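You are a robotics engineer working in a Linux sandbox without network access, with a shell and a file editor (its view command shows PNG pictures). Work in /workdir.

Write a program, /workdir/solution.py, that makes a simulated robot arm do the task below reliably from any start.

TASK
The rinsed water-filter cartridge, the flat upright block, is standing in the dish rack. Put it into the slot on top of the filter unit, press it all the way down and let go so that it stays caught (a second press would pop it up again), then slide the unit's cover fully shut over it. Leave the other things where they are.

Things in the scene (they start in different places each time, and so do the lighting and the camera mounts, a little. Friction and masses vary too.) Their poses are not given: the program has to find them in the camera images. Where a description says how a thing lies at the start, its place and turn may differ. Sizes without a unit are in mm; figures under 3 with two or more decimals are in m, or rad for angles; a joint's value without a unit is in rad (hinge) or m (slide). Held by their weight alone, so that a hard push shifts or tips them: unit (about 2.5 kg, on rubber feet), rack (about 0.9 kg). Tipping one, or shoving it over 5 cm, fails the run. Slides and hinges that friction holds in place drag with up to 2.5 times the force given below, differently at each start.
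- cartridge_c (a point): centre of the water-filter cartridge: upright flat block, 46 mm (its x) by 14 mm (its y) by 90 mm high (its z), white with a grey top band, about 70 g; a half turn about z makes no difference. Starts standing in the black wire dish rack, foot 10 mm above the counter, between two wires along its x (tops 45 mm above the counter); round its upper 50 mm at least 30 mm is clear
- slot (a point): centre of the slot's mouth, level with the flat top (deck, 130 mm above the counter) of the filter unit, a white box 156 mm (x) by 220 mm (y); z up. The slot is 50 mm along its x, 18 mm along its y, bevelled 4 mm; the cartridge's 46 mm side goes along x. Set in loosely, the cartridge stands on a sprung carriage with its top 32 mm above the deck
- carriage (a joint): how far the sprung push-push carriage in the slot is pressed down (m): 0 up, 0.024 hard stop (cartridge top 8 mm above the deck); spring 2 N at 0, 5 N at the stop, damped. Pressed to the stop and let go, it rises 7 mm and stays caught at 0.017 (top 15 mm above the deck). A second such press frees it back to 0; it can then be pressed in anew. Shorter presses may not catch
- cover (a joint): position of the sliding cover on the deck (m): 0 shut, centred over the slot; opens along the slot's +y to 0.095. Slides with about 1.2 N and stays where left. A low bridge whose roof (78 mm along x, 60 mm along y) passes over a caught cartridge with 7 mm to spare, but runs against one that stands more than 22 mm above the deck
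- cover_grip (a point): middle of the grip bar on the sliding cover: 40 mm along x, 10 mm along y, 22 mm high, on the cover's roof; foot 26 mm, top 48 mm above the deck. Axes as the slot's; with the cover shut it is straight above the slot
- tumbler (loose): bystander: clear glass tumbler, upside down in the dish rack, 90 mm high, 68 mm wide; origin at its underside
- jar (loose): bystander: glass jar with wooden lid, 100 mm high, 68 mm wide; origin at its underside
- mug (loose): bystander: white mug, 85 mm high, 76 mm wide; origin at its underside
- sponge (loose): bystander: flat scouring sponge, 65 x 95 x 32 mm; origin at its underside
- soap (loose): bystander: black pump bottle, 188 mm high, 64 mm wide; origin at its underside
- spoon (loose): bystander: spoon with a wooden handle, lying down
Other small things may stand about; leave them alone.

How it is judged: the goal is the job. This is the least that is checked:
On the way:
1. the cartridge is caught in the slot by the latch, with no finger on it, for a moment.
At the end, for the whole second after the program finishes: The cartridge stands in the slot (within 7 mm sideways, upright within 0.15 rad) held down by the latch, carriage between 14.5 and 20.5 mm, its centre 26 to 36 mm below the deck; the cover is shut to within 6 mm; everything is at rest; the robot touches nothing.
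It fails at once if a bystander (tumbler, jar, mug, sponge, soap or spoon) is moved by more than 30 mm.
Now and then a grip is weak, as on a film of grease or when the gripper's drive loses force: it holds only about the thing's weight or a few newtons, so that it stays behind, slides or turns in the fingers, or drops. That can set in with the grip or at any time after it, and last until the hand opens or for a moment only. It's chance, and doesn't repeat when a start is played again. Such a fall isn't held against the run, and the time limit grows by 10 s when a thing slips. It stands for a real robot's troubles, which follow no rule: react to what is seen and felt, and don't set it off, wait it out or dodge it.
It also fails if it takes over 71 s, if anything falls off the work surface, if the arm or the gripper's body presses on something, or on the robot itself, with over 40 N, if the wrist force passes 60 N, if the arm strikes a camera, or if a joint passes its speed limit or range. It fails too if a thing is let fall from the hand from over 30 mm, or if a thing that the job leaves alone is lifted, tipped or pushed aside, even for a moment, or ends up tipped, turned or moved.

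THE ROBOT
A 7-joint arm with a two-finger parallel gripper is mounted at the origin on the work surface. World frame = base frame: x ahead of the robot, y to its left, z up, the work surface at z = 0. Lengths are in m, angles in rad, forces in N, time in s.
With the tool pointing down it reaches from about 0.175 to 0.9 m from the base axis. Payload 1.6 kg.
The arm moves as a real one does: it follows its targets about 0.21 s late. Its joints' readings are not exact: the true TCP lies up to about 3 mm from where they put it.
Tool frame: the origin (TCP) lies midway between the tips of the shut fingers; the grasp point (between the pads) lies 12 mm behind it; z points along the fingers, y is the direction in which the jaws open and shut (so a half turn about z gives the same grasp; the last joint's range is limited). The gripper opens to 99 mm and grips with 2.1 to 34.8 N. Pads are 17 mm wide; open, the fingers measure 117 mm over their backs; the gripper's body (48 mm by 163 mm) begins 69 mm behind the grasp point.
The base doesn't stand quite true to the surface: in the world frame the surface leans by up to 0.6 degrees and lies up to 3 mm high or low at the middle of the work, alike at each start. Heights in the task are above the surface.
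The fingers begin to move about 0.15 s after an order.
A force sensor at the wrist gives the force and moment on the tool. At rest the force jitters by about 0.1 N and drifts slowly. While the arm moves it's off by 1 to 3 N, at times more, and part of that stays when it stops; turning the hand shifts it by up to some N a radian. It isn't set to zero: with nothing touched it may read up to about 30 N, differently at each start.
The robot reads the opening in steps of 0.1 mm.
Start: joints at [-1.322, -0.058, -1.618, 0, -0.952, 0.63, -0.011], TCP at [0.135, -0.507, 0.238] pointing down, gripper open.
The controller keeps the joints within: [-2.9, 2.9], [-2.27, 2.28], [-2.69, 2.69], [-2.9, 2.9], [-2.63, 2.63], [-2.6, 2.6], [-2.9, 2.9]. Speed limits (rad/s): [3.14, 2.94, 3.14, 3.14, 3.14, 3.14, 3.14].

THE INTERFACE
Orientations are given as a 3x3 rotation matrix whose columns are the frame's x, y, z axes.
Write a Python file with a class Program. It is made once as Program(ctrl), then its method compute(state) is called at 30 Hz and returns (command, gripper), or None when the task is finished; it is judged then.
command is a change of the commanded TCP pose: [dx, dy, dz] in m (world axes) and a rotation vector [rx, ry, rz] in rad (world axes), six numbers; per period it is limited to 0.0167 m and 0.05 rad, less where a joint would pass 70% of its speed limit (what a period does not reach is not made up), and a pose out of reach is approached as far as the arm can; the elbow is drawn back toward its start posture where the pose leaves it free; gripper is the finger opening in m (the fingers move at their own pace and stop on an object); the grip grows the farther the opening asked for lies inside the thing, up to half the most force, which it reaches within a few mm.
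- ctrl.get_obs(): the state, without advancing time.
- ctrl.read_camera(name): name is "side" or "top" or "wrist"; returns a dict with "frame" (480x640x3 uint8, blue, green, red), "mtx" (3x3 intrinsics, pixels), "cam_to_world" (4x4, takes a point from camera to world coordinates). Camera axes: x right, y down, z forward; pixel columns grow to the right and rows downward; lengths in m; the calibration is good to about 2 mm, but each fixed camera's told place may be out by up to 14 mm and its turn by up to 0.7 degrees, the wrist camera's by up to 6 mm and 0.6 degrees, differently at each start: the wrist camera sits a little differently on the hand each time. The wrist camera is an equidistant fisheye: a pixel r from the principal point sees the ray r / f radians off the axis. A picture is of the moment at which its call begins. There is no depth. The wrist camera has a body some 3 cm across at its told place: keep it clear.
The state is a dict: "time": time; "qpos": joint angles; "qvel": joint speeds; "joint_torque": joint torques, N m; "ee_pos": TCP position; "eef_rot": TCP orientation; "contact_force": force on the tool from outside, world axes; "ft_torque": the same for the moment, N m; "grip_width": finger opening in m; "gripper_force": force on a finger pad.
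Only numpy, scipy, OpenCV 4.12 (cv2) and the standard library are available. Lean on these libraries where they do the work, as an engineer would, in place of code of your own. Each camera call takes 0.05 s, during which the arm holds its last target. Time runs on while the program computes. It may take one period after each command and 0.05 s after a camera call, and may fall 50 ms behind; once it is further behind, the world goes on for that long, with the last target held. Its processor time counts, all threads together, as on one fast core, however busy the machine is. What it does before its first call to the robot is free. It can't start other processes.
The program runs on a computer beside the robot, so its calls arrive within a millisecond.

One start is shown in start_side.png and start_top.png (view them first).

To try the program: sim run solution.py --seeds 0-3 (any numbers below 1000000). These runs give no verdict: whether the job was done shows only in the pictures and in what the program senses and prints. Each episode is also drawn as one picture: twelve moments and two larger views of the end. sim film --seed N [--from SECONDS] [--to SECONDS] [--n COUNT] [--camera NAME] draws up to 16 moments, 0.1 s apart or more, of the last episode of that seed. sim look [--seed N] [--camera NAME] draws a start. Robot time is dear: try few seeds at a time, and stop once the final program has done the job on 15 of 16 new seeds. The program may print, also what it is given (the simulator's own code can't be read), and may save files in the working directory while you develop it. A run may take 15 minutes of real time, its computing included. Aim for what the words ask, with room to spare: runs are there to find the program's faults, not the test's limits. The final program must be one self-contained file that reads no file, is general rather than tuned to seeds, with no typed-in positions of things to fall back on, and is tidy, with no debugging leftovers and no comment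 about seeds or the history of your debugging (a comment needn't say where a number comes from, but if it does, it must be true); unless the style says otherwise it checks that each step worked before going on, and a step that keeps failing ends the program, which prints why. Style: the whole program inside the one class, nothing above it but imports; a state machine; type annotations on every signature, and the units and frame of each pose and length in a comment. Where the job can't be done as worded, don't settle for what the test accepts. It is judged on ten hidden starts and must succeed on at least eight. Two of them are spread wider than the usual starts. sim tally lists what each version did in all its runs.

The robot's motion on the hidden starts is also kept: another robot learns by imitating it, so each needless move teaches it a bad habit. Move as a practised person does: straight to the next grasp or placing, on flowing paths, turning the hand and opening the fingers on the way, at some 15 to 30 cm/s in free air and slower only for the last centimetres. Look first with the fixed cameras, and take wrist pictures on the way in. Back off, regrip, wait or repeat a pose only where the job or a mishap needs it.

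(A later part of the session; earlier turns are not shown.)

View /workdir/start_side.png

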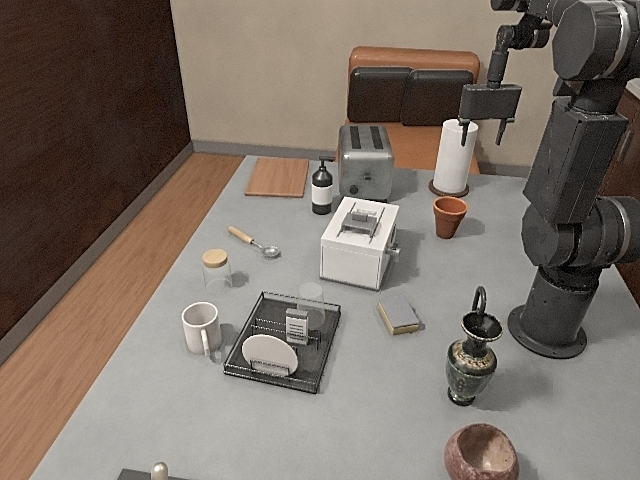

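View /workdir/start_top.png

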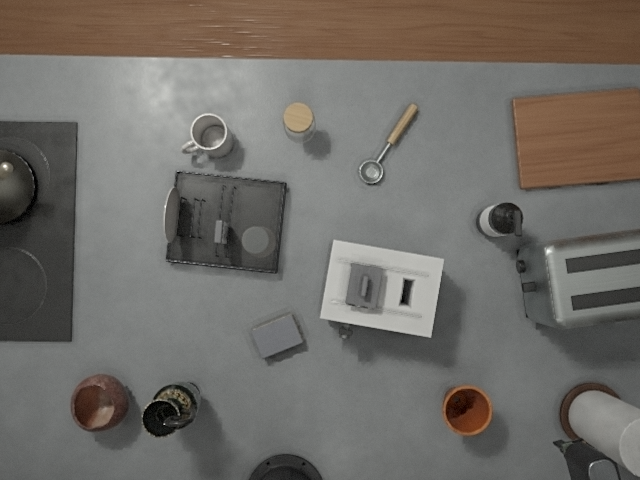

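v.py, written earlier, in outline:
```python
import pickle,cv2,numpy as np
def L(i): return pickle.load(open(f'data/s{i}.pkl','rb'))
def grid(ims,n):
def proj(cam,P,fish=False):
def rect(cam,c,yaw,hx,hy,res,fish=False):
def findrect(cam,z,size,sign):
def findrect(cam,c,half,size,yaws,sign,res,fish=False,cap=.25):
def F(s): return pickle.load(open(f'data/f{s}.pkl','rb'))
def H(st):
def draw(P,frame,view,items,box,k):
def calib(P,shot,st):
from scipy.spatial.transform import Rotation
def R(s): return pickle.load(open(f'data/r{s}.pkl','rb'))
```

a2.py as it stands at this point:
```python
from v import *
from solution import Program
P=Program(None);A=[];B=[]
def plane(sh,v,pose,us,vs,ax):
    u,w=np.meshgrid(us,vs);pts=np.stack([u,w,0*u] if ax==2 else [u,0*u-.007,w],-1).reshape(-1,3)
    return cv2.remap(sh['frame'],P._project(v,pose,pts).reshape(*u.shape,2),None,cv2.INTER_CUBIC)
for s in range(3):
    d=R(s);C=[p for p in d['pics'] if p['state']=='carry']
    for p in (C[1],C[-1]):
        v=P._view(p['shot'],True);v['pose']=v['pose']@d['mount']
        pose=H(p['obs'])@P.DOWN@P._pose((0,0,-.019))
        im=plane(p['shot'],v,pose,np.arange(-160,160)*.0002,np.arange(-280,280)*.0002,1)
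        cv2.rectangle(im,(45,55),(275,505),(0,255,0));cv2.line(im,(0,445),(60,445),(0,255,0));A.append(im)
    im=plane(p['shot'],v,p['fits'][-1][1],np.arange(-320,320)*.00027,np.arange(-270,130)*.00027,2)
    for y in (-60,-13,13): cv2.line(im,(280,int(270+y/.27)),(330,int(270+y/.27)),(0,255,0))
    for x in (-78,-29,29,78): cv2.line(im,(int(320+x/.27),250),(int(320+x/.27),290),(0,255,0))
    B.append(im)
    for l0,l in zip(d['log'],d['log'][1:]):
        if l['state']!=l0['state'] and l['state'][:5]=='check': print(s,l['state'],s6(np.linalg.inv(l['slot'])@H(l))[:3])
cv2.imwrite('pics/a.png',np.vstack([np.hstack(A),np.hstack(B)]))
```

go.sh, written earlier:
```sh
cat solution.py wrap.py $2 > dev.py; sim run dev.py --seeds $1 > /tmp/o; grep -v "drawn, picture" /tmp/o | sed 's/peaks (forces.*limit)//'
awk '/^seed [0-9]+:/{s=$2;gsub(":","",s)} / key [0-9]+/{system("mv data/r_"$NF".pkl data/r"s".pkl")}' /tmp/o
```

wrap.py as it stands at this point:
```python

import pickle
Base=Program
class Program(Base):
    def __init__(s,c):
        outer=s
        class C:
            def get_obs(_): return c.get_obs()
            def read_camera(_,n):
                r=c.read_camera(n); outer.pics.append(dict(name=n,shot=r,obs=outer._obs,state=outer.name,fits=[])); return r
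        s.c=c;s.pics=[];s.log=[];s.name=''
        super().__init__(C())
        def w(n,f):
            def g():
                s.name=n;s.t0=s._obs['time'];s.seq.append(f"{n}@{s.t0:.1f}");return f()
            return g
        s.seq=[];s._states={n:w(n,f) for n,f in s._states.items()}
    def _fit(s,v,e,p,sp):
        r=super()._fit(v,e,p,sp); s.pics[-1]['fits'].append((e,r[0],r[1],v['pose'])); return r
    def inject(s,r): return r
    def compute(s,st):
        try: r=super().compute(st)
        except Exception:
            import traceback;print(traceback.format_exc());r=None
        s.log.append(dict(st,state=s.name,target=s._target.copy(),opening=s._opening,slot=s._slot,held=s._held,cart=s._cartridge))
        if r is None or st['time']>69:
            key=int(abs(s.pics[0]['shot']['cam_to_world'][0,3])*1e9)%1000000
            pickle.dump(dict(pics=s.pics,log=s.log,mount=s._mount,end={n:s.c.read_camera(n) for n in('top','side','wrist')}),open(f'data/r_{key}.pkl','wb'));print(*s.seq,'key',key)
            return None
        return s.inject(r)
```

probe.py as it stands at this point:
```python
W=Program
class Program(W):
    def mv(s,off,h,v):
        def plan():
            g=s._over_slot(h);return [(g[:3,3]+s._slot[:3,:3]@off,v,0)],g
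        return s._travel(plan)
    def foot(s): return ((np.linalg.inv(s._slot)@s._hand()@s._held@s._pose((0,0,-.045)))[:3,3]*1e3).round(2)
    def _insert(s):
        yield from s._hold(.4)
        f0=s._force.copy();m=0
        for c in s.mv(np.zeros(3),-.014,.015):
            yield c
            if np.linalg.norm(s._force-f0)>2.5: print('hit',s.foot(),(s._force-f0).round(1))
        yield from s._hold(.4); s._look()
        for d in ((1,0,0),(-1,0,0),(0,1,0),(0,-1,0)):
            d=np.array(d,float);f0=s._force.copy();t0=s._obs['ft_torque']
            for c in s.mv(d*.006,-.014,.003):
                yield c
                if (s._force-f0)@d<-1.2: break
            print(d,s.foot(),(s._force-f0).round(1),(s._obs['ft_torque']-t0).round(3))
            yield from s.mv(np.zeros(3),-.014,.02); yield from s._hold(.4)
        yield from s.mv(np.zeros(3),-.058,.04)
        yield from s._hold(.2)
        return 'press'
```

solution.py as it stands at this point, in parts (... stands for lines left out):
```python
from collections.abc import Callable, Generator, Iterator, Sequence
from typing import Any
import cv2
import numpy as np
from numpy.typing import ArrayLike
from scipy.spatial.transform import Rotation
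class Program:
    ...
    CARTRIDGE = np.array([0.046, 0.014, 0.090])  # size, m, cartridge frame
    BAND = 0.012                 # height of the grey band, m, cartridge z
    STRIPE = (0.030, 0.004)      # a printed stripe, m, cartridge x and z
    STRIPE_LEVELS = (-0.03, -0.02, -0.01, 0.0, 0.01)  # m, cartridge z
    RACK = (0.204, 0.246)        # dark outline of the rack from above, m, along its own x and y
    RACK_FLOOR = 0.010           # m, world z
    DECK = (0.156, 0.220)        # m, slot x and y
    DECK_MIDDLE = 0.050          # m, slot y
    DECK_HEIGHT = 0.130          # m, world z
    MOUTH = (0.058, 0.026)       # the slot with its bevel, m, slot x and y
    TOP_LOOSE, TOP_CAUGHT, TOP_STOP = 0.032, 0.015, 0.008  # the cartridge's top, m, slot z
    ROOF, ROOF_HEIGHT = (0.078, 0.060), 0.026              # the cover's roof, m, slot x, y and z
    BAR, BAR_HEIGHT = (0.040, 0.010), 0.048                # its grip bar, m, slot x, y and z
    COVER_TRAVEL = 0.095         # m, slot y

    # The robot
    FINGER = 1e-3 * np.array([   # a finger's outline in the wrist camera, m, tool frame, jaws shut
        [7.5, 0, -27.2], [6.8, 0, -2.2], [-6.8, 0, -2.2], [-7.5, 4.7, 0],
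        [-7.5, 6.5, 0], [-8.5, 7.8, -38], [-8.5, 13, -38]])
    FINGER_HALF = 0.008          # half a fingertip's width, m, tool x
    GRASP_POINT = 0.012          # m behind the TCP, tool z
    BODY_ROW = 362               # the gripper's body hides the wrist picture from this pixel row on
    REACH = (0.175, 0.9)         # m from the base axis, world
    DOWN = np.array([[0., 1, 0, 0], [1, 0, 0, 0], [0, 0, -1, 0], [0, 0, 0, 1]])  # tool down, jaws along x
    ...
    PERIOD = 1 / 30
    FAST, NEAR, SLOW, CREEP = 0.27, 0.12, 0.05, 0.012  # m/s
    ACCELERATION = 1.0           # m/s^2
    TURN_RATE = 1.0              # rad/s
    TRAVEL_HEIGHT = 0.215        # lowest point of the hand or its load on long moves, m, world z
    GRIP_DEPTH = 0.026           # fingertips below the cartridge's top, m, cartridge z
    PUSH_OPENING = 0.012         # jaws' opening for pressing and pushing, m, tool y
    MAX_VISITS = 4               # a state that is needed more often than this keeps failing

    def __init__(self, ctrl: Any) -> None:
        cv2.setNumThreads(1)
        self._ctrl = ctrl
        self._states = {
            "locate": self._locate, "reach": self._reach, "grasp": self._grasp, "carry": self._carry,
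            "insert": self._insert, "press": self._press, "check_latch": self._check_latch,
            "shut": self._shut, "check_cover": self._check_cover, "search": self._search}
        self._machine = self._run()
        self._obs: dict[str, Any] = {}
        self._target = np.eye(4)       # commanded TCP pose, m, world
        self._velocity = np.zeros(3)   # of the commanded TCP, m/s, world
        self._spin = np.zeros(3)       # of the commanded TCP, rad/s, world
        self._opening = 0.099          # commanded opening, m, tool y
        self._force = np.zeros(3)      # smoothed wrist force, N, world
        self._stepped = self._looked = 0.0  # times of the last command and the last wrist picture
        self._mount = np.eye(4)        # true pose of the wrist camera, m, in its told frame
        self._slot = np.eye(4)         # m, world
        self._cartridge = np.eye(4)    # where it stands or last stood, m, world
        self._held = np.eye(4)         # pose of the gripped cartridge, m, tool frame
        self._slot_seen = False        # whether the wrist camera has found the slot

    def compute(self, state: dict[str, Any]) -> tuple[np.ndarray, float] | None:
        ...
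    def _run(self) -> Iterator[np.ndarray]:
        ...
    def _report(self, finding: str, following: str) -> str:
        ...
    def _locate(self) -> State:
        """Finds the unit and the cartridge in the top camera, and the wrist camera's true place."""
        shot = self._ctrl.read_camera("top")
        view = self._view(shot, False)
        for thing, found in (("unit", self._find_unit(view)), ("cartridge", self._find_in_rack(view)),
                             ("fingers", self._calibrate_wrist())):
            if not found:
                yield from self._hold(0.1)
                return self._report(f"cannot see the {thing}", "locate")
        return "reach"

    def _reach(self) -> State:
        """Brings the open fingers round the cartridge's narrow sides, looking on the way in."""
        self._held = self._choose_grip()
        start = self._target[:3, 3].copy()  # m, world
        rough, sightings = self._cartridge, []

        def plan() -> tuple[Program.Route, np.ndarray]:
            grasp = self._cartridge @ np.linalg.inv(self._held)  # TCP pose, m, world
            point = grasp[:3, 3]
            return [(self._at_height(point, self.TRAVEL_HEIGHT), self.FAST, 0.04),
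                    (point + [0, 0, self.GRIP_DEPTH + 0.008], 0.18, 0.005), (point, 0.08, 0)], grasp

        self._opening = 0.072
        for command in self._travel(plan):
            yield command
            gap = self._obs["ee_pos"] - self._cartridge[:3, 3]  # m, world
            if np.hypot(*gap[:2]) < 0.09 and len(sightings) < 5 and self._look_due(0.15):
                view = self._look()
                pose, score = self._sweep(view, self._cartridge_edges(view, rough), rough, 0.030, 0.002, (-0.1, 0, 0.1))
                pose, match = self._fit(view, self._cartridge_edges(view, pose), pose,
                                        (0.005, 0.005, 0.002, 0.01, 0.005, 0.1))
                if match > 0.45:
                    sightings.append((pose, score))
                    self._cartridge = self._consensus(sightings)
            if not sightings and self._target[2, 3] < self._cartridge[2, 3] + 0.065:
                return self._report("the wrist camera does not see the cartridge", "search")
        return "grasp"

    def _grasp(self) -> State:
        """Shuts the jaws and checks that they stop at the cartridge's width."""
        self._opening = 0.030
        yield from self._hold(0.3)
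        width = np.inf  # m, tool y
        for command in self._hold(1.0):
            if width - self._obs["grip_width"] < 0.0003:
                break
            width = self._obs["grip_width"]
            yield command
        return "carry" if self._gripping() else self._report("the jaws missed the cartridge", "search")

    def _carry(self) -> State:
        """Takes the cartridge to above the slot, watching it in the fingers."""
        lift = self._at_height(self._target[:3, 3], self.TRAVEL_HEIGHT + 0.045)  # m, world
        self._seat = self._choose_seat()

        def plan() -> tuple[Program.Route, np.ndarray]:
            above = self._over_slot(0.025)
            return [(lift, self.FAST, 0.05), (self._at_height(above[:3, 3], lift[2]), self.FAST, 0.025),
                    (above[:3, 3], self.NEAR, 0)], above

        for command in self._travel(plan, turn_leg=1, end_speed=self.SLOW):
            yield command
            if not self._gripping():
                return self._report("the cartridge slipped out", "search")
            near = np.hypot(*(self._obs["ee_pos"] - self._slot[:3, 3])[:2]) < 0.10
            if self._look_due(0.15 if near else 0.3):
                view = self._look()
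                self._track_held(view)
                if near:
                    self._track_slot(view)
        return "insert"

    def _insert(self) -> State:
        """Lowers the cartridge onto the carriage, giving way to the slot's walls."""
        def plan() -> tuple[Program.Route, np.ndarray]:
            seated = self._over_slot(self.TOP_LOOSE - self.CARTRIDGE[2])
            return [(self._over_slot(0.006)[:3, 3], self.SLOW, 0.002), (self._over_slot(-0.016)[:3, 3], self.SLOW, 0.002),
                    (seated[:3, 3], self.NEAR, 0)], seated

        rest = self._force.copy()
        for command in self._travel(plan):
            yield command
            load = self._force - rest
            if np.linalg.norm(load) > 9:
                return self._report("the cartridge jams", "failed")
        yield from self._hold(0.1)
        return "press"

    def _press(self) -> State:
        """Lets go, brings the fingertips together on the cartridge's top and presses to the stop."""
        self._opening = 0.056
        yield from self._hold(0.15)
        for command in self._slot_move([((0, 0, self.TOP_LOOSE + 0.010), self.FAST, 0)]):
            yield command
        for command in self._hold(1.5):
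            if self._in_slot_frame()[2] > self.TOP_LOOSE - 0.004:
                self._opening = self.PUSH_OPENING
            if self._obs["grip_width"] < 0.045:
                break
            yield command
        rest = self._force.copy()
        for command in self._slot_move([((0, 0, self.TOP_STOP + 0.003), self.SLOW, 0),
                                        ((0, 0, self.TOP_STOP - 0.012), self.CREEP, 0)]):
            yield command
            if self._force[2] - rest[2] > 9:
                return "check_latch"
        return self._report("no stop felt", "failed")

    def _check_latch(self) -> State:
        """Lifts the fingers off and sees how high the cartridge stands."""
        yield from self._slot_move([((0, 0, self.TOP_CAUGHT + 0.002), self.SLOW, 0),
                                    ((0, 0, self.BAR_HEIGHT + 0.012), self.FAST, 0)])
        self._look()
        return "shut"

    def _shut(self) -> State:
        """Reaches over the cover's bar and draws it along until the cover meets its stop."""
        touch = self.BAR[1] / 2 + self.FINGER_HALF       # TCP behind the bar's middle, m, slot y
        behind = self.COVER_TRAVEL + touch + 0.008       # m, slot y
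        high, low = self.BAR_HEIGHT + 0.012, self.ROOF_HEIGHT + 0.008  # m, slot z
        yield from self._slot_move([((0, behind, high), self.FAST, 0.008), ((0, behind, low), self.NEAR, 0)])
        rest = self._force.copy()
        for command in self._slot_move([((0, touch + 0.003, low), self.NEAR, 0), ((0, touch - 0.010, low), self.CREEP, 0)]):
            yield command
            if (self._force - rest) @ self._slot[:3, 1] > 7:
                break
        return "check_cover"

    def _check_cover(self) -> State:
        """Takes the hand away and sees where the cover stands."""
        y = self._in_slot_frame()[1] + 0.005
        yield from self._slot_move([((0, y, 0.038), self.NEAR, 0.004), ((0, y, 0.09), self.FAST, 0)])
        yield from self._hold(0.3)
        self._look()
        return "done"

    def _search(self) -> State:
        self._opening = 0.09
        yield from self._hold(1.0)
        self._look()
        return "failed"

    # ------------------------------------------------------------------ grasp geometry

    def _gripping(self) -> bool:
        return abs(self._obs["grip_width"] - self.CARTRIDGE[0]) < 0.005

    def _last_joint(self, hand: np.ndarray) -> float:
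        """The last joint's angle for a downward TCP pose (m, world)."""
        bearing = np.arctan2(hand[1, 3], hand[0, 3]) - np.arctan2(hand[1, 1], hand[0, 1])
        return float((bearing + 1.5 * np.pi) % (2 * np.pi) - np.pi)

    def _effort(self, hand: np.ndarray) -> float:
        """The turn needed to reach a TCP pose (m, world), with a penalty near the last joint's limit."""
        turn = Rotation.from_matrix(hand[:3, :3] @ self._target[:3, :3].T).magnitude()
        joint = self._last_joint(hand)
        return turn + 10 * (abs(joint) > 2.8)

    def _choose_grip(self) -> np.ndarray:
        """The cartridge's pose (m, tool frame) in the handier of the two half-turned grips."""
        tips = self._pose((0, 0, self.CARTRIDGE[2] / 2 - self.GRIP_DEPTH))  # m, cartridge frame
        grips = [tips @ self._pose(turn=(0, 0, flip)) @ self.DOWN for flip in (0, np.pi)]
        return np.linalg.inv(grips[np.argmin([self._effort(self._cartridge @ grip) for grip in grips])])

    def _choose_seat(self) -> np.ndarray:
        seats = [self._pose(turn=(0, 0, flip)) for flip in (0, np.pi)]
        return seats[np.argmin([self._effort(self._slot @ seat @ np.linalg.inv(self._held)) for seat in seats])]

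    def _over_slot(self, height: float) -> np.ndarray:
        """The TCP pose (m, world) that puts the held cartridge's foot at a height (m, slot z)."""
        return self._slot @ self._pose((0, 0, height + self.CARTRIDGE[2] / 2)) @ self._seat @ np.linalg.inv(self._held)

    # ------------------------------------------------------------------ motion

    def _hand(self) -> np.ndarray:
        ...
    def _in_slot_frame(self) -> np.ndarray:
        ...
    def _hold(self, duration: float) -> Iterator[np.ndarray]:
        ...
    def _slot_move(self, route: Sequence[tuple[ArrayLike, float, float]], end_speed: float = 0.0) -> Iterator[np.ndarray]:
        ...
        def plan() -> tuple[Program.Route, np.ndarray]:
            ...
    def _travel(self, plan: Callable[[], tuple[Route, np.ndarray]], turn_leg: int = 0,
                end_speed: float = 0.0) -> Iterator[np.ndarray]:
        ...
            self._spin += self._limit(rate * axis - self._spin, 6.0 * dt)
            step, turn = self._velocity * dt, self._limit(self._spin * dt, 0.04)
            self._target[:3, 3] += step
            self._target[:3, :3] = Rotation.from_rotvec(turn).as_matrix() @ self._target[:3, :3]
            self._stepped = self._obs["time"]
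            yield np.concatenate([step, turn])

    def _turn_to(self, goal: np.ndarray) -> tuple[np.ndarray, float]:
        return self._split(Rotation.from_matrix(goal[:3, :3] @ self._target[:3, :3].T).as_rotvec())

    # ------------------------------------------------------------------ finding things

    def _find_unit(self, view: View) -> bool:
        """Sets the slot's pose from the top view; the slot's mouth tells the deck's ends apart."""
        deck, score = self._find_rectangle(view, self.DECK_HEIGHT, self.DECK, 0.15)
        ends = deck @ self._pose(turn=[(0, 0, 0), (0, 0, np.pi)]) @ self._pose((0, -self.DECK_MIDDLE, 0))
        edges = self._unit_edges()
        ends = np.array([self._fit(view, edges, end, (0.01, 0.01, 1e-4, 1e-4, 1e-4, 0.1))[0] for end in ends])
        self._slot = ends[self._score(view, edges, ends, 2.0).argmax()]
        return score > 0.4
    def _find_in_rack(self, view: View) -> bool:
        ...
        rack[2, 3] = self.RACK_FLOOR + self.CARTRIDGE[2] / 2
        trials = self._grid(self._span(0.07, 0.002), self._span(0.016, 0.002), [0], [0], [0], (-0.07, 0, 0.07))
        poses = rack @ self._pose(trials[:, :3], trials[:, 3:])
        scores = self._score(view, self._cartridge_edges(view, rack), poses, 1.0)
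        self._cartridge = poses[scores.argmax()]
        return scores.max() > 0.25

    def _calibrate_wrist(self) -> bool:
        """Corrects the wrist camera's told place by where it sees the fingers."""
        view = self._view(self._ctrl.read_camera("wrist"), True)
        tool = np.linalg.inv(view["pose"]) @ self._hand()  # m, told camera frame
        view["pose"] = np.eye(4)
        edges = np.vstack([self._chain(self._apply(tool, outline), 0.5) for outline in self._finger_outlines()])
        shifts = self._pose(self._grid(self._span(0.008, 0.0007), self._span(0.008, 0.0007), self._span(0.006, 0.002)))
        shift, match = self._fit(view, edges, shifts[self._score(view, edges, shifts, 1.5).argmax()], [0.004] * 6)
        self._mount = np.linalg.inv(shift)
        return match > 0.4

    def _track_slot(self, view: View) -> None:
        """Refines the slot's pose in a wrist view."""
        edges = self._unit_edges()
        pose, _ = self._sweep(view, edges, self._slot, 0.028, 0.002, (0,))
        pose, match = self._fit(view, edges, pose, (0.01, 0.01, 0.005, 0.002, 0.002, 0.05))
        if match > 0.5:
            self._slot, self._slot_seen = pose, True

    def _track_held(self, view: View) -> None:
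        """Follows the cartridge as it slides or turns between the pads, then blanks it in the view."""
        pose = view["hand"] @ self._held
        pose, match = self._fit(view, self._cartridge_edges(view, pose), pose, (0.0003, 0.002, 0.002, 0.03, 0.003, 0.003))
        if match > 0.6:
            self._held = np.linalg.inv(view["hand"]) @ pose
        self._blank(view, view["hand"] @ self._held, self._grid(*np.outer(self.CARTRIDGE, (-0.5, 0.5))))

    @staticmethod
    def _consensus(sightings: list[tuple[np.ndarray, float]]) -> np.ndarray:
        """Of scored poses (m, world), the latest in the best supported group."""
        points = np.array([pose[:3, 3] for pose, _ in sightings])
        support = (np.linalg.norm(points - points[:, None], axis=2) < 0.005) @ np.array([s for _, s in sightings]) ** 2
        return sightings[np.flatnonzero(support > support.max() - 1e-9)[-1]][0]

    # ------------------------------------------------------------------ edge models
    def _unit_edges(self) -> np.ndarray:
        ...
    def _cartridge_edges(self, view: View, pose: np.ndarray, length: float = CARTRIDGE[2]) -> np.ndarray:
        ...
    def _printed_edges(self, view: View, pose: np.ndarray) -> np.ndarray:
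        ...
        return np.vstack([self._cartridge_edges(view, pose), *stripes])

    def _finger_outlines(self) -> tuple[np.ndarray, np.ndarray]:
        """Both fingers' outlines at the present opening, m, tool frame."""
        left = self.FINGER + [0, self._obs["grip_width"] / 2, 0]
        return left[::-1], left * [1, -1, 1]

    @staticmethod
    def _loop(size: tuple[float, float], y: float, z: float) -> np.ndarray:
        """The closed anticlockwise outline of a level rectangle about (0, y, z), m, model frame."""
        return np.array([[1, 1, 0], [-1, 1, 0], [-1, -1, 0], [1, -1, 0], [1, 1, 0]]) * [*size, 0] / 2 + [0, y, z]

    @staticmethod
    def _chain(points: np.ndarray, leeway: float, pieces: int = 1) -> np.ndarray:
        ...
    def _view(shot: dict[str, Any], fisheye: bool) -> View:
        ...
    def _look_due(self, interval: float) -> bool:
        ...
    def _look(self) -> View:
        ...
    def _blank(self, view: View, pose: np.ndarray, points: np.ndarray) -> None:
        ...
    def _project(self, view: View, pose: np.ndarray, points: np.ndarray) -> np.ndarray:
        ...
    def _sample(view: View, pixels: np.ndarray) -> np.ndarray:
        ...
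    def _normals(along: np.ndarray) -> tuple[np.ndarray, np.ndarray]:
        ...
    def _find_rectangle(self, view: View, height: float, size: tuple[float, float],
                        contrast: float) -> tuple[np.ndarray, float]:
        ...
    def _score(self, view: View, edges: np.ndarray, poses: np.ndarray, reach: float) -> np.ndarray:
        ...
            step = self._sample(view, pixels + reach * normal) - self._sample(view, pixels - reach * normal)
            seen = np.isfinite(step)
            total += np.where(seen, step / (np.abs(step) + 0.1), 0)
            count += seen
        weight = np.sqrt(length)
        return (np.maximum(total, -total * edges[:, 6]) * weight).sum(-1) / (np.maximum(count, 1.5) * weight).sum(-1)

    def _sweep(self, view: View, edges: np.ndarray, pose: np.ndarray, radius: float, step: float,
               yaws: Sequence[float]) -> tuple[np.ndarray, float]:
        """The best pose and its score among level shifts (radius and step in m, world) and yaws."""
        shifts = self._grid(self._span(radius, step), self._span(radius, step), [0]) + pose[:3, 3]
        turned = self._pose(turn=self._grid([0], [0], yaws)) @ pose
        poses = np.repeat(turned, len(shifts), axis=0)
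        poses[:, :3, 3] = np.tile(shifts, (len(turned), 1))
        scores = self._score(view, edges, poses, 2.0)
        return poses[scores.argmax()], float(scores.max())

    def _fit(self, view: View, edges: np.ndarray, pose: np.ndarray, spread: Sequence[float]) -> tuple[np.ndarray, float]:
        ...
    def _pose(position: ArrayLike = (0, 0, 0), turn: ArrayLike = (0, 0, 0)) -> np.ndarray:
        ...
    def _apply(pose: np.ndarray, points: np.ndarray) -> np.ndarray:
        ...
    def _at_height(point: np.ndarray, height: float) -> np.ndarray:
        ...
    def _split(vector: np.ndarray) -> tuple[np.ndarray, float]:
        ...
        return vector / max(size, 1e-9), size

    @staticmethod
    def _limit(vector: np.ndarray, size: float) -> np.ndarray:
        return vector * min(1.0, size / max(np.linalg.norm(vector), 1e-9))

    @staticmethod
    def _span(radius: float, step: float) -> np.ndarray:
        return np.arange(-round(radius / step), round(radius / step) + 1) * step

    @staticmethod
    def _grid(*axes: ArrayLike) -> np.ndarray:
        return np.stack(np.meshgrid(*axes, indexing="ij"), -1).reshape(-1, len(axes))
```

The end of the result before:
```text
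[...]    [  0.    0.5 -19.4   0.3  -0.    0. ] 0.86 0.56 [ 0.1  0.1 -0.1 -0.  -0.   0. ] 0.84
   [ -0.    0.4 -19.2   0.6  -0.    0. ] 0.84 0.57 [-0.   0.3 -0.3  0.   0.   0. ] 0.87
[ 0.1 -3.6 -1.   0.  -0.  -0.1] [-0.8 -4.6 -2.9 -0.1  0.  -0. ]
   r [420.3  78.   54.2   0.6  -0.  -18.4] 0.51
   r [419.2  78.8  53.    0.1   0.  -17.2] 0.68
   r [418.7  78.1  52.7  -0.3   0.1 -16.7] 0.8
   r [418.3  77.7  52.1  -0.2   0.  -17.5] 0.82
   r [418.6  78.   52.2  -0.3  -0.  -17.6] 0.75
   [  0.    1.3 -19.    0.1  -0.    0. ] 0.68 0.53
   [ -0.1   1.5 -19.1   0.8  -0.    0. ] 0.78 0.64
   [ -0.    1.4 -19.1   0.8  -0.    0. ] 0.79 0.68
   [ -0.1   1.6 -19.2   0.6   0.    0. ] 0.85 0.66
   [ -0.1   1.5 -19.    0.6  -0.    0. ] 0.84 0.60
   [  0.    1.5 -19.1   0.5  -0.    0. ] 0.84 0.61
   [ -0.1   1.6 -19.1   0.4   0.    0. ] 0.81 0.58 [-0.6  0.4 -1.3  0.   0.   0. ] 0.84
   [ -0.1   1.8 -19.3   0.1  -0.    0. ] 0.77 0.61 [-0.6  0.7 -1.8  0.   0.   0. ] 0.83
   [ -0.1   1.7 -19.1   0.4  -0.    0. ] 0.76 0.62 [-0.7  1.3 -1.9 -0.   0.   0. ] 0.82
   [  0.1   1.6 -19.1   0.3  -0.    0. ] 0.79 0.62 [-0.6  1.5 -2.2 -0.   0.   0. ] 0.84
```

```bash
cd /workdir; for s in 0 1 2; do cp data/r$s.pkl data/rp$s.pkl; done; cat > a2.py <<'E'
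from v import *
A=[]
for s in range(3):
    d=R(s);A+=[p['shot']['frame'] for p in d['pics'][-2:]]+[d['end']['side']['frame']]
cv2.imwrite('pics/a.png',grid(A,3))
E
python3 a2.py
```

View /workdir/pics/a.png

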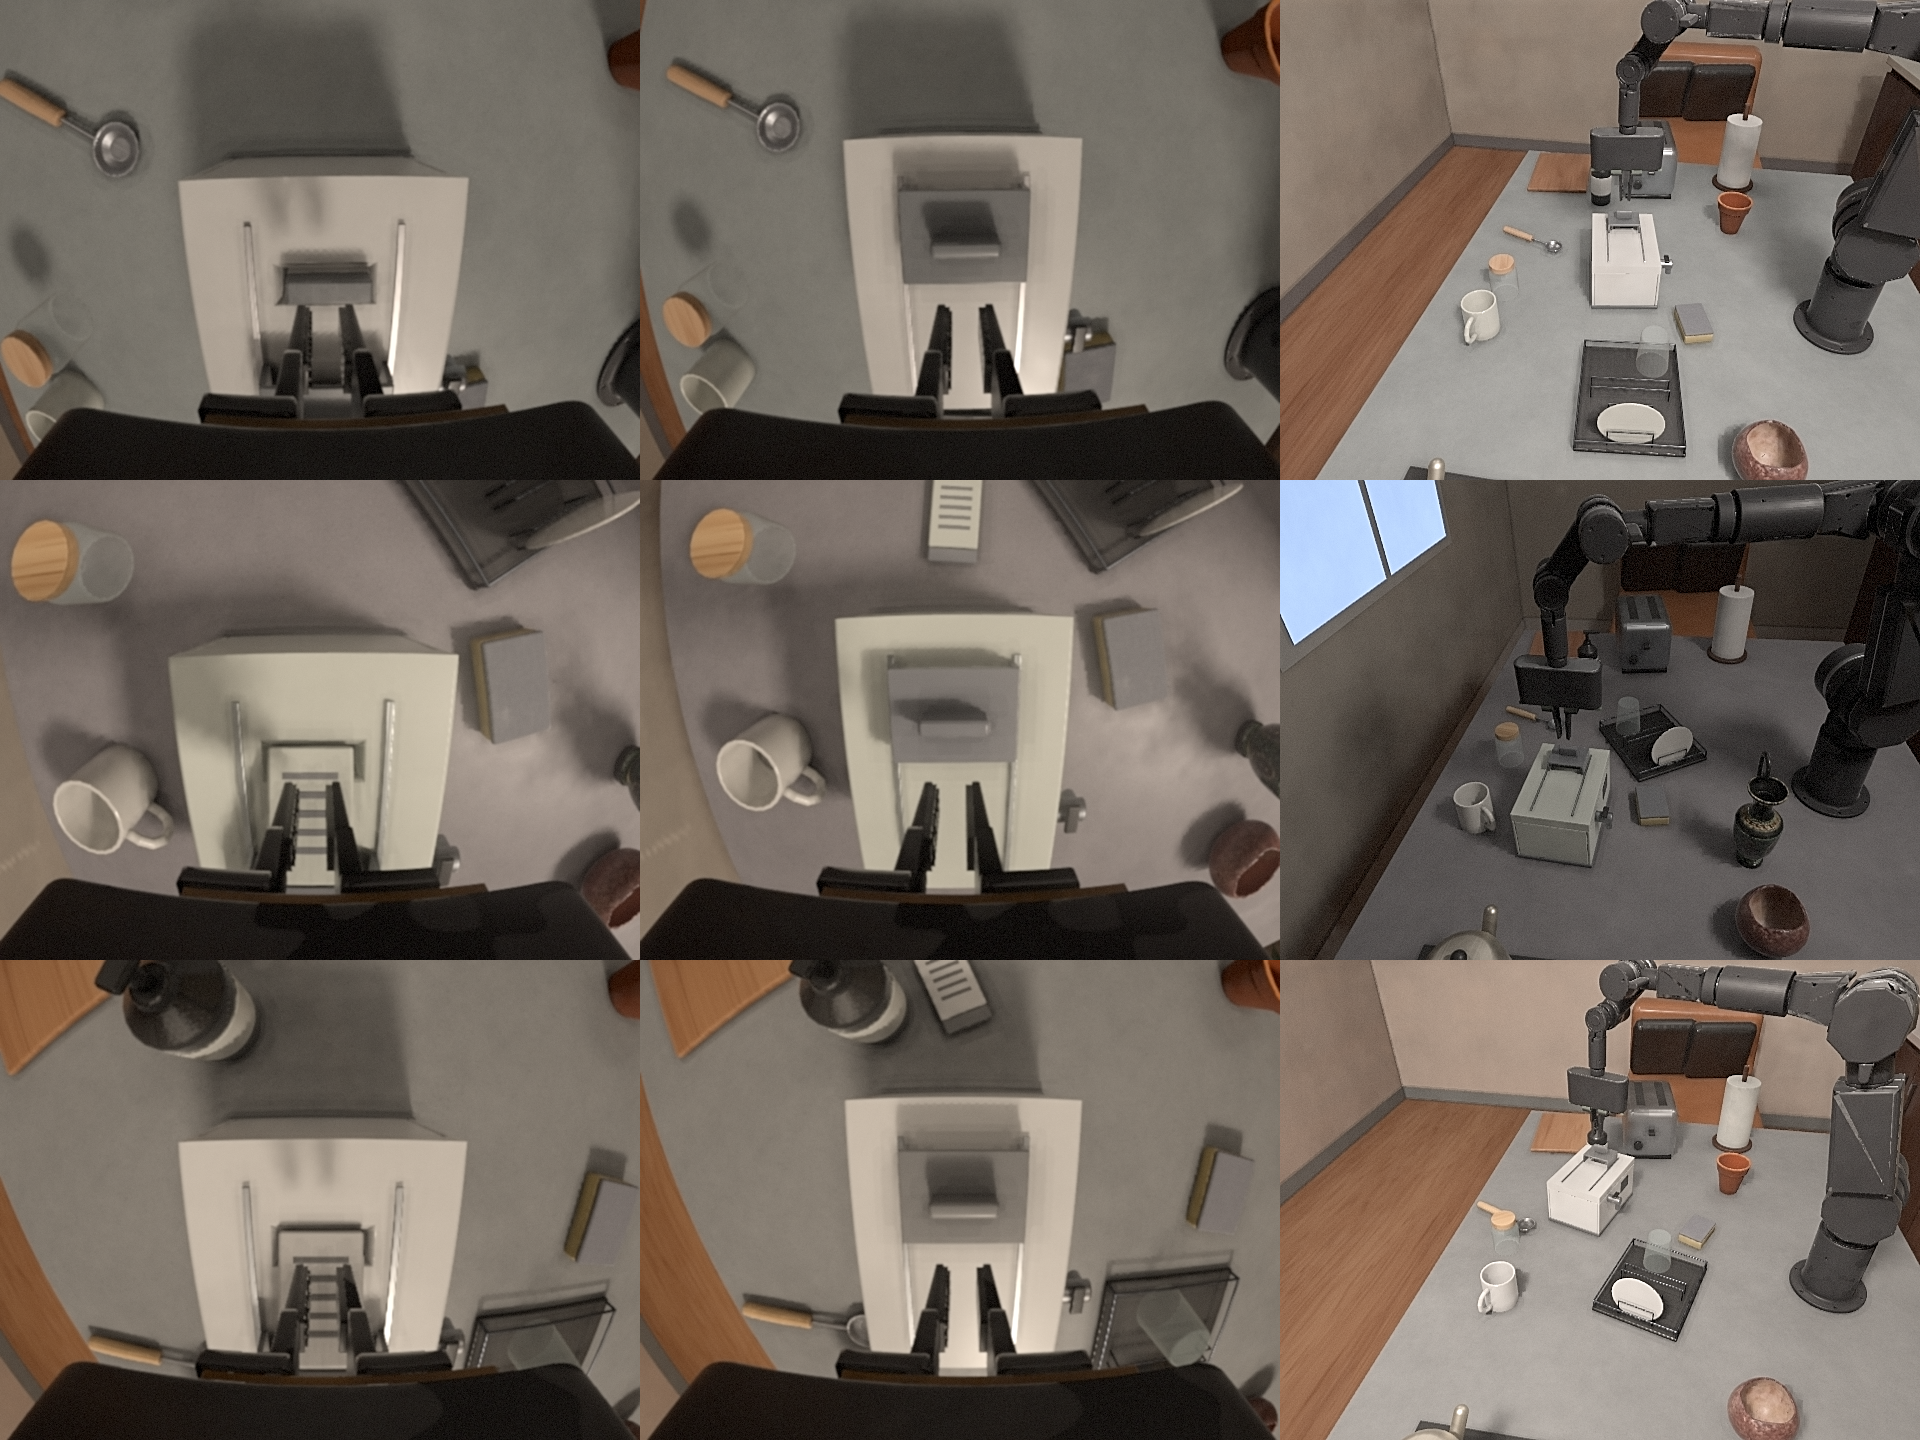

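```bash
cd /workdir; cat > ed.py <<'E'
import re
class Ed:
    def __init__(s): s.s=open('solution.py').read()
    def rep(s,a,b):
        assert s.s.count(a)==1,(s.s.count(a),a); s.s=s.s.replace(a,b)
    def meth(s,name,new):
        m=re.search(r'(    @staticmethod\n)?    def '+name+r'\(.*?\n\n(?=    (def |@|# ---))',s.s,re.S); assert m,name
        s.s=s.s[:m.start()]+(new.strip('\n')+'\n\n' if new else '')+s.s[m.end():]
    def save(s): open('solution.py','w').write(s.s)
E
cat > e1.py <<'E'
from ed import Ed
e=Ed()
e.rep('''"insert": self._insert, "press": self._press, "check_latch": self._check_latch,
            "shut": self._shut, "check_cover": self._check_cover, "search": self._search}''','''"insert": self._insert, "release": self._release, "press": self._press,
            "check_latch": self._check_latch, "shut": self._shut, "check_cover": self._check_cover,
            "unjam": self._unjam, "put_back": self._put_back, "search": self._search}''')
e.rep('''        self._slot = np.eye(4)  ''','''        self._mounts: list[np.ndarray] = []  # its single measurements
        self._slot = np.eye(4)  ''')
e.rep('''        self._slot_seen = False ''','''        self._helds: list[np.ndarray] = []  # its expected value, then its measurements since it last moved
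        self._seat = np.eye(4)         # where the cartridge's foot is aimed, m, slot frame
        self._cover = self.COVER_TRAVEL  # m, slot y
        self._jams = 0
        self._slot_seen = False ''')
e.rep("MOUTH = (0.058, 0.026)       # the slot with its bevel,","MOUTH = (0.057, 0.025)       # the slot's visible rim,")
e.rep("DECK_MIDDLE = 0.050 ","DECK_MIDDLE = 0.0495")
e.meth('_reach','''
    def _reach(self) -> State:
        """Brings the open fingers round the cartridge's narrow sides, looking on the way in."""
        self._held = self._choose_grip()
        rough, sightings = self._cartridge, []  # poses, m, world

        def plan() -> tuple[Program.Route, np.ndarray]:
            grasp = self._cartridge @ np.linalg.inv(self._held)  # TCP pose, m, world
            point = grasp[:3, 3]
            return [(self._at_height(point, self.TRAVEL_HEIGHT), self.FAST, 0.04),
                    (point + [0, 0, self.GRIP_DEPTH + 0.008], 0.18, 0.005), (point, 0.08, 0)], grasp

        for command in self._travel(plan):
            yield command
            gap = np.linalg.norm(self._obs["ee_pos"][:2] - rough[:2, 3])  # m, world
            if gap > 0.12:
                if len(self._mounts) < 5 and self._look_due(0.3):
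                    self._calibrate_wrist()
                continue
            self._opening = self.REACH_OPENING
            if gap < 0.09 and len(sightings) < 5 and self._look_due(0.15):
                view = self._look()
                pose, score = self._sweep(view, self._cartridge_edges(view, rough), rough, 0.036, (-0.1, 0, 0.1))
                pose, match = self._fit(view, self._cartridge_edges(view, pose), pose,
                                        (0.005, 0.005, 0.002, 0.003, 0.003, 0.1))
                if match > 0.35:
                    sightings.append((pose, score))
                    self._cartridge = self._consensus(sightings)
            if self._target[2, 3] > self._cartridge[2, 3] + 0.065:
                self._tare()
            elif not sightings or self._load()[2] > self.BLOCKED:
                yield from self._recoil()
                return self._report("the cartridge is not where it was expected", "search")
        return "grasp"
''')
e.meth('_carry','''
    def _carry(self) -> State:
        """Takes the cartridge to above the slot, watching it in the fingers."""
        self._helds = [self._held]
        self._seat = self._choose_seat()
        lift = self._at_height(self._target[:3, 3], self._over_slot(self.BAR_HEIGHT + 0.022)[2, 3])  # m, world

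        def plan() -> tuple[Program.Route, np.ndarray]:
            above = self._over_slot(0.015)  # TCP pose, m, world
            return [(lift, self.FAST, 0.04), (self._over_slot(self.BAR_HEIGHT + 0.020)[:3, 3], self.FAST, 0.025),
                    (above[:3, 3], self.NEAR, 0)], above

        for command in self._travel(plan, turn_leg=1, end_speed=self.SLOW):
            yield command
            if not self._gripping():
                return self._report("the cartridge slipped out", "search")
            near = np.linalg.norm(self._obs["ee_pos"][:2] - self._slot[:2, 3]) < 0.10
            if self._look_due(0.15 if near else 0.25):
                view = self._look()
                if self._track_held(view) and np.linalg.norm(self._obs["ee_pos"][:2] - lift[:2]) < 0.02:
                    return self._report("the cartridge slides in the fingers", "put_back")
                if near:
                    self._track_slot(view)
        return "insert" if self._slot_seen else self._report("the wrist camera missed the slot", "unjam")
''')
e.meth('_insert','''
    def _insert(self) -> State:
        """Eases the cartridge through the slot's mouth and lowers it onto the carriage."""
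        def plan() -> tuple[Program.Route, np.ndarray]:
            seated = self._over_slot(self.TOP_LOOSE - self.CARTRIDGE[2])  # TCP pose, m, world
            seated[2, 3] = max(seated[2, 3], self._slot[2, 3] + 0.004 + self.FINGER_HALF * abs(seated[2, 0]))
            return [(self._over_slot(0.001)[:3, 3], self.SLOW, 0.002), (self._over_slot(-0.012)[:3, 3], 0.03, 0.002),
                    (seated[:3, 3], self.NEAR, 0)], seated

        for command in self._travel(plan):
            yield command
            foot = self._in_slot_frame(self._held @ self._pose((0, 0, -self.CARTRIDGE[2] / 2)))[2]  # m, slot z
            if not self._gripping():
                yield from self._recoil()
                return self._report("the cartridge slipped out", "release" if foot < -0.015 else "search")
            if foot > 0.008:
                self._tare()
            elif self._load()[2] > (4.0 if foot > -0.012 else self.BLOCKED):
                yield from self._recoil()
                return self._report("the cartridge sticks", "release" if foot < -0.035 else "unjam")
        yield from self._hold(0.1)
        return "release"

    def _release(self) -> State:
        """Lets go, and brings the fingertips together as they rise past the cartridge's top."""
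        self._opening = self.CARTRIDGE[0] + 0.012
        yield from self._hold(0.15)
        yield from self._slot_move([((0, 0, self.TOP_LOOSE + 0.010), self.FAST, 0)])
        for command in self._hold(1.5):
            if self._in_slot_frame()[2] > self.TOP_LOOSE - 0.004:
                self._opening = self.PUSH_OPENING
                return "press"
            yield command
        return self._report("the hand does not come free of the cartridge", "release")
''')
e.meth('_press','''
    def _press(self) -> State:
        """Presses on the cartridge's top until the carriage's hard stop is felt."""
        y = min(0.0, self._cover - self.ROOF[1] / 2 - self.FINGER_HALF - 0.003)  # clear of the cover, m, slot y
        route = [((0, y, self.TOP_STOP + 0.003), self.SLOW, 0), ((0, y, self.TOP_STOP - 0.009), self.CREEP, 0)]
        if np.linalg.norm(self._in_slot_frame()[:2]) > 0.01 or self._in_slot_frame()[2] > self.BAR_HEIGHT:
            route = [((0, y, self.OVER_BAR), self.FAST, 0.005), ((0, y, self.TOP_LOOSE + 0.008), self.NEAR, 0)] + route
        for command in self._slot_move(route):
            yield command
            height = self._in_slot_frame()[2]  # m, slot z
            if height > self.TOP_LOOSE + 0.004:
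                self._tare()
            elif self._load()[2] > self.BLOCKED:
                yield from self._recoil()
                if abs(height - self.TOP_STOP) < 0.0045:
                    return "check_latch"
                break
        return self._report("the carriage's stop was not felt", "search")
''')
e.meth('_check_latch','''
    def _check_latch(self) -> State:
        """Goes over the cover's bar and down behind it, seeing on the way that the cartridge stays down."""
        behind = self._cover + self.BAR[1] / 2 + self.FINGER_HALF + 0.008  # m, slot y
        checked = False
        for command in self._slot_move([
                ((0, self._in_slot_frame()[1], self.TOP_CAUGHT + 0.002), self.SLOW, 0),
                ((0, 0, self.OVER_BAR), self.FAST, 0.015), ((0, behind, self.OVER_BAR), self.FAST, 0.008),
                ((0, behind, self.PUSH_HEIGHT), self.NEAR, 0)]):
            yield command
            if not checked and self._in_slot_frame()[2] > self.BAR_HEIGHT:
                checked = True
                if self._top_in_slot(self._look())[0] != self.TOP_CAUGHT:
                    return self._report("the latch did not catch", "press")
        return "shut"
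''')
e.meth('_shut','''
    def _shut(self) -> State:
        """Pushes the bar along until the cover stops."""
        touch = self.BAR[1] / 2 + self.FINGER_HALF  # the TCP behind the bar's middle, m, slot y
        self._tare()
        for command in self._slot_move([((0, touch + 0.004, self.PUSH_HEIGHT), self.NEAR, 0),
                                        ((0, touch - 0.008, self.PUSH_HEIGHT), self.CREEP, 0)]):
            yield command
            if self._load() @ self._slot[:3, 1] > 6.5:
                break
        self._cover = self._in_slot_frame()[1] - touch
        yield from self._recoil()
        return "check_cover"
''')
e.meth('_check_cover','''
    def _check_cover(self) -> State:
        """Takes the hand away, and accepts the cover if it both felt and looks shut."""
        y = self._in_slot_frame()[1] + 0.005  # m, slot y
        yield from self._slot_move([((0, y, self.PUSH_HEIGHT + 0.002), self.NEAR, 0.004),
                                    ((0, y, self.OVER_BAR + 0.02), self.FAST, 0)])
        yield from self._hold(0.2)
        seen = self._cover_seen(self._look())  # m, slot y
        if abs(self._cover) < 0.004 and abs(seen) < 0.005:
            return self._report("the cartridge is caught and the cover shut", "done")
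        self._cover = max(self._cover, seen)
        if self._cover > self.ROOF[1] / 2 and self._top_in_slot(self._look())[0] != self.TOP_CAUGHT:
            return self._report("the cartridge blocks the cover", "press")
        behind = self._cover + self.BAR[1] / 2 + self.FINGER_HALF + 0.008  # m, slot y
        yield from self._slot_move([((0, behind, self.OVER_BAR), self.FAST, 0.005),
                                    ((0, behind, self.PUSH_HEIGHT), self.NEAR, 0)])
        return self._report(f"the cover is still {1000 * self._cover:.0f} mm open", "shut")

    def _unjam(self) -> State:
        """Lifts the cartridge off the bevel, looks again and aims a little to one side."""
        self._jams += 1
        yield from self._move_to(self._over_slot(0.05), self.FAST)
        yield from self._hold(0.2)
        view = self._look()
        self._track_held(view)
        self._track_slot(view)
        self._seat[:2, 3] = self.AIM_OFFSETS[self._jams % len(self.AIM_OFFSETS)]
        yield from self._move_to(self._over_slot(0.015), self.NEAR)
        return "insert"

    def _put_back(self) -> State:
        """Lowers a slipping cartridge to where it was taken from, for a new grip."""
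        self._tare()
        for command in self._move_to(self._cartridge @ np.linalg.inv(self._held), self.NEAR):
            yield command
            if self._load()[2] > 5.0 or not self._gripping():
                yield from self._recoil()
                break
        yield from self._hold(0.2)
        return "search"
''')
e.meth('_search','''
    def _search(self) -> State:
        """Opens the hand, rises and looks for the cartridge."""
        self._opening = self.REACH_OPENING
        yield from self._hold(0.2)
        hover = self._target.copy()  # TCP pose, m, world
        hover[2, 3] = self.TRAVEL_HEIGHT + 0.02
        yield from self._move_to(hover, self.FAST)
        yield from self._hold(0.3)
        view = self._look()
        pose, score = self._sweep(view, self._cartridge_edges(view, self._cartridge), self._cartridge, 0.036, (-0.1, 0, 0.1))
        if score > 0.35:
            self._cartridge = pose
            return "reach"
        return self._report("the cartridge is lost", "failed")
''')
e.meth('_last_joint','''
    @staticmethod
    def _last_joint(hand: np.ndarray) -> float:
        """The last joint's angle at a TCP pose (m, world), taking the forearm as level."""
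        hinge = np.cross([hand[0, 3], hand[1, 3], 0], hand[:3, 2])
        return float(np.arctan2(hinge @ hand[:3, 0], hinge @ hand[:3, 1]))

    def _twist(self, hand: np.ndarray) -> float:
        """The turn about the tool's z to a TCP pose (m, world), the way round that the last joint allows."""
        swing = np.arctan2(hand[1, 3], hand[0, 3]) - np.arctan2(self._target[1, 3], self._target[0, 3])
        return self._last_joint(hand) - self._last_joint(self._target) - swing
''')
e.meth('_effort','''
    def _effort(self, hand: np.ndarray) -> float:
        """The twist to a TCP pose (m, world), with a penalty near the last joint's limit."""
        return abs(self._twist(hand)) + 10 * (abs(self._last_joint(hand)) > 2.75)
''')
e.meth('_turn_to','''
    def _turn_to(self, goal: np.ndarray) -> tuple[np.ndarray, float]:
        """The axis (world) and angle of the turn to a TCP pose (m, world)."""
        twist = self._twist(goal)
        if abs(twist) > 2.5:
            return self._split(np.array([0, 0, -twist]))
        return self._split(Rotation.from_matrix(goal[:3, :3] @ self._target[:3, :3].T).as_rotvec())
''')
e.meth('_in_slot_frame','''
    def _in_slot_frame(self, part: np.ndarray = np.eye(4)) -> np.ndarray:
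        """The measured position (m, slot frame) of the TCP, or of a pose in the tool frame (m)."""
        return (np.linalg.inv(self._slot) @ self._hand() @ part)[:3, 3]

    def _tare(self) -> None:
        self._rest = self._force.copy()

    def _load(self) -> np.ndarray:
        """The force on the tool since the last taring, N, world."""
        return self._force - self._rest

    def _recoil(self) -> Iterator[np.ndarray]:
        """Ends a push at once by drawing the target back to where the lagging arm is."""
        lead = self._target[:3, 3] - self._obs["ee_pos"]  # m, world
        periods = int(np.linalg.norm(lead) / 0.012) + 1
        for _ in self._hold(periods * self.PERIOD):
            self._target[:3, 3] -= lead / periods
            yield np.concatenate([-lead / periods, np.zeros(3)])

    def _move_to(self, hand: np.ndarray, speed: float) -> Iterator[np.ndarray]:
        """Goes straight to a TCP pose (m, world)."""
        def plan() -> tuple[Program.Route, np.ndarray]:
            return [(hand[:3, 3], speed, 0)], hand

        return self._travel(plan)
''')
e.rep("        self._stepped = self._looked","        self._rest = np.zeros(3)       # its value with nothing touched, N, world\n        self._stepped = self._looked")
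e.rep("    MAX_VISITS = 4 ",'''    REACH_OPENING = 0.072        # jaws' opening on the way to the cartridge, m, tool y
    OVER_BAR, PUSH_HEIGHT = 0.060, 0.034  # TCP passing over the bar and pushing it, m, slot z
    AIM_OFFSETS = ((0, 0), (0, 0.002), (0, -0.002), (0, 0.004))  # tried in turn after jams, m, slot x and y
    BLOCKED = 9.0                # N, well above the carriage's spring
    MAX_VISITS = 4 ''')
e.meth('_calibrate_wrist','''
    def _calibrate_wrist(self) -> bool:
        """Corrects the wrist camera's told place by where it sees the fingers."""
        view = self._wrist_view()
        tool = np.linalg.inv(view["pose"]) @ view["hand"]  # m, told camera frame
        view["pose"] = np.eye(4)
        edges = np.vstack([self._chain(self._apply(tool, outline), 0.5) for outline in view["fingers"]])
        shifts = self._pose(self._grid(self._span(0.008, 0.0007), self._span(0.008, 0.0007), self._span(0.006, 0.002)))
        shift, match = self._fit(view, edges, shifts[self._score(view, edges, shifts, 1.5).argmax()], [0.004] * 6)
        if match > 0.4:
            self._mounts.append(np.linalg.inv(shift))
            self._mount = self._middle(self._mounts)
        return match > 0.4
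''')
e.meth('_track_held','''
    def _track_held(self, view: View) -> bool:
        """Measures the cartridge between the pads and blanks it in the view; tells whether it has slipped."""
        pose = view["hand"] @ self._helds[0]  # m, world
        pose, match = self._fit(view, self._printed_edges(view, pose), pose, (0.0003, 0.003, 0.001, 0.03, 0.003, 0.003))
        slipped = False
        if match < 0.6:
            pads = self._pose((0, 0, -self.GRASP_POINT))  # m, tool frame
            slides = self._held @ self._pose(self._grid([0], [0], np.arange(-0.026, 0.012, 0.0015)))
            turns = view["hand"] @ pads @ self._pose(turn=self._grid([0], self._span(0.48, 0.04), [0])) @ np.linalg.inv(pads)
            moved, _ = self._best_cartridge(view, turns[:, None] @ slides)
            moved, better = self._fit(view, self._printed_edges(view, moved), moved,
                                      (0.0003, 0.001, 0.003, 0.05, 0.003, 0.003))
            if better > max(match + 0.15, 0.55):
                pose, match, slipped = moved, better, True
                self._helds = [np.linalg.inv(view["hand"]) @ moved]
        if match > 0.55:
            self._helds.append(np.linalg.inv(view["hand"]) @ pose)
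            self._held = self._middle(self._helds[1:][-5:])
        self._blank(view, view["hand"] @ self._held, self._grid(*np.outer(self.CARTRIDGE, (-0.5, 0.5))))
        return slipped

    def _best_cartridge(self, view: View, groups: np.ndarray) -> tuple[np.ndarray, float]:
        """The best cartridge pose (m, world) and its score; the poses in a group share an orientation."""
        scores = np.array([self._score(view, self._printed_edges(view, poses[len(poses) // 2]), poses, 1.5)
                           for poses in groups])
        return groups.reshape(-1, 4, 4)[scores.argmax()], float(scores.max())

    def _top_in_slot(self, view: View) -> tuple[float, float]:
        """Whether a cartridge in the slot looks caught or loose: its top (m, slot z) and that score."""
        scores = {}
        for top in (self.TOP_CAUGHT, self.TOP_LOOSE):
            play = self._span(0.0025, 0.0005)  # m, slot x and y
            poses = self._slot @ self._pose(self._grid(play, play, [top - self.CARTRIDGE[2] / 2]))
            edges = self._cartridge_edges(view, poses[len(poses) // 2], self.BAND)
            scores[top] = float(self._score(view, edges, poses, 1.5).max())
        top = max(scores, key=scores.get)
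        return top, scores[top]

    def _cover_seen(self, view: View) -> float:
        """Where the cover stands, m, slot y."""
        edges = np.vstack([self._chain(self._loop(self.ROOF, 0, self.ROOF_HEIGHT)[::-1], 0.5),
                           self._chain(self._loop(self.BAR, 0, self.BAR_HEIGHT), 1.0)])
        places = self._grid(self._span(0.001, 0.001), np.arange(-0.004, self.COVER_TRAVEL, 0.0005), [0])
        return float(places[self._score(view, edges, self._slot @ self._pose(places), 1.5).argmax(), 1])
''')
e.rep("self._slot, 0.028, 0.002, (0,))","self._slot, 0.032, (0,))")
e.rep('''radius: float, step: float,
''','''radius: float,
''')
e.rep("(radius and step in m, world)","(within radius, m, world)")
e.rep("self._span(radius, step), self._span(radius, step)","self._span(radius, 0.002), self._span(radius, 0.002)")
e.meth('_look','''
    def _wrist_view(self) -> View:
        """A wrist view as told, with the TCP pose (m, world) and finger outlines (m, tool frame) of that moment."""
        view = self._view(self._ctrl.read_camera("wrist"), True)
        view.update(hand=self._hand(), fingers=self._finger_outlines())
        self._obs = self._ctrl.get_obs()
        self._looked = self._obs["time"]
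        return view

    def _look(self) -> View:
        """A wrist view with the corrected mount and the hand blanked out."""
        view = self._wrist_view()
        view["pose"] = view["pose"] @ self._mount
        view["shade"][self.BODY_ROW:] = np.nan
        for outline in view["fingers"]:
            self._blank(view, view["hand"], np.vstack([outline, outline - [0, 0, 0.025]]))
        return view
''')
e.rep('''    @staticmethod
    def _apply(''','''    def _middle(self, poses: list[np.ndarray]) -> np.ndarray:
        """The median position and mean orientation of poses (m, in their common frame)."""
        stack = np.array(poses)
        return self._pose(np.median(stack[:, :3, 3], axis=0), Rotation.from_matrix(stack[:, :3, :3]).mean().as_rotvec())

    @staticmethod
    def _apply(''')
e.save()
E
python3 e1.py
python3 - <<'E'
s=open('wrap.py').read()
s=s.replace("    def inject(","""    def _top_in_slot(s,v):
        r=super()._top_in_slot(v);s.seq.append(f"[top {r[0]} {r[1]:.2f}]");return r
    def _cover_seen(s,v):
        r=super()._cover_seen(v);s.seq.append(f"[cover felt {s._cover*1e3:.1f} seen {r*1e3:.1f}]");return r
    def _recoil(s):
        if s.name=='press': s.seq.append(f"[stop {s._in_slot_frame()[2]*1e3:.1f}]")
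        return super()._recoil()
    def inject(""")
open('wrap.py','w').write(s)
s=open('probe.py').read()
s=s.replace("print('hit',s.foot(),(s._force-f0).round(1))","print('hit',s.foot(),(s._force-f0).round(1)); yield from s._recoil(); return 'unjam'").replace("print(d,s.foot(),(s._force-f0).round(1),(s._obs['ft_torque']-t0).round(3))","print(d,s.foot())")
open('probe.py','w').write(s)
E
sh go.sh 1-3 probe.py;sh go.sh 13 probe.py
```

```text
seed 1: ran (20.99 s, 0.07 s of it while the program computed)
  : {'wrist_N': 35.39, 'joint_speed': 0.3}
  printed:
    [1. 0. 0.] [  2.07  -0.18 -14.03]
    [-1.  0.  0.] [ -1.97  -0.11 -13.87]
    [0. 1. 0.] [-1.000e-02  3.900e+00 -1.396e+01]
    [ 0. -1.  0.] [  0.17  -0.31 -13.89]
    18.3 s: the carriage's stop was not felt -> search
    19.5 s: the cartridge is lost -> failed
    locate@0.0 reach@0.2 grasp@3.4 carry@3.7 insert@6.7 press@17.2 search@18.3 key 692380
seed 2: ran (22.49 s, 0.06 s of it while the program computed)
  : {'wrist_N': 37.05, 'joint_speed': 0.34}
  printed:
    [1. 0. 0.] [  2.21  -0.33 -14.09]
    [-1.  0.  0.] [ -1.87   0.06 -13.81]
    [0. 1. 0.] [  0.16   4.14 -13.87]
    [ 0. -1.  0.] [-1.000e-02 -7.700e-01 -1.395e+01]
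    19.8 s: the carriage's stop was not felt -> search
    21.0 s: the cartridge is lost -> failed
    locate@0.0 reach@0.2 grasp@4.1 carry@4.4 insert@7.6 press@18.7 search@19.8 key 36522
seed 3: ran (23.04 s, 0.06 s of it while the program computed)
  : {'wrist_N': 38.03, 'joint_speed': 0.28}
  printed:
    [1. 0. 0.] [  1.75  -0.21 -14.1 ]
    [-1.  0.  0.] [ -2.48  -0.02 -13.76]
    [0. 1. 0.] [-1.000e-02  5.070e+00 -1.397e+01]
    [ 0. -1.  0.] [  0.02  -5.31 -13.96]
    20.4 s: the carriage's stop was not felt -> search
    21.6 s: the cartridge is lost -> failed
    locate@0.0 reach@0.2 grasp@3.2 carry@3.6 insert@6.5 press@19.2 search@20.4 key 140500
3 run
seed 13: ran (26.3 s, 0.07 s of it while the program computed)
  : {'wrist_N': 28.25, 'joint_speed': 0.23}
  printed:
    hit [ 0.05 -0.18 -4.36] [-0.5  0.1  4.6]
    [1. 0. 0.] [  2.     2.02 -14.06]
    [-1.  0.  0.] [ -2.08   1.71 -13.87]
    [0. 1. 0.] [  0.17   4.59 -13.86]
    [ 0. -1.  0.] [ -0.1    0.   -14.02]
    23.6 s: the carriage's stop was not felt -> search
    24.9 s: the cartridge is lost -> failed
    locate@0.0 reach@0.2 grasp@4.8 carry@5.1 insert@8.6 unjam@10.7 insert@11.8 press@22.5 search@23.6 key 925556
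1 run
```

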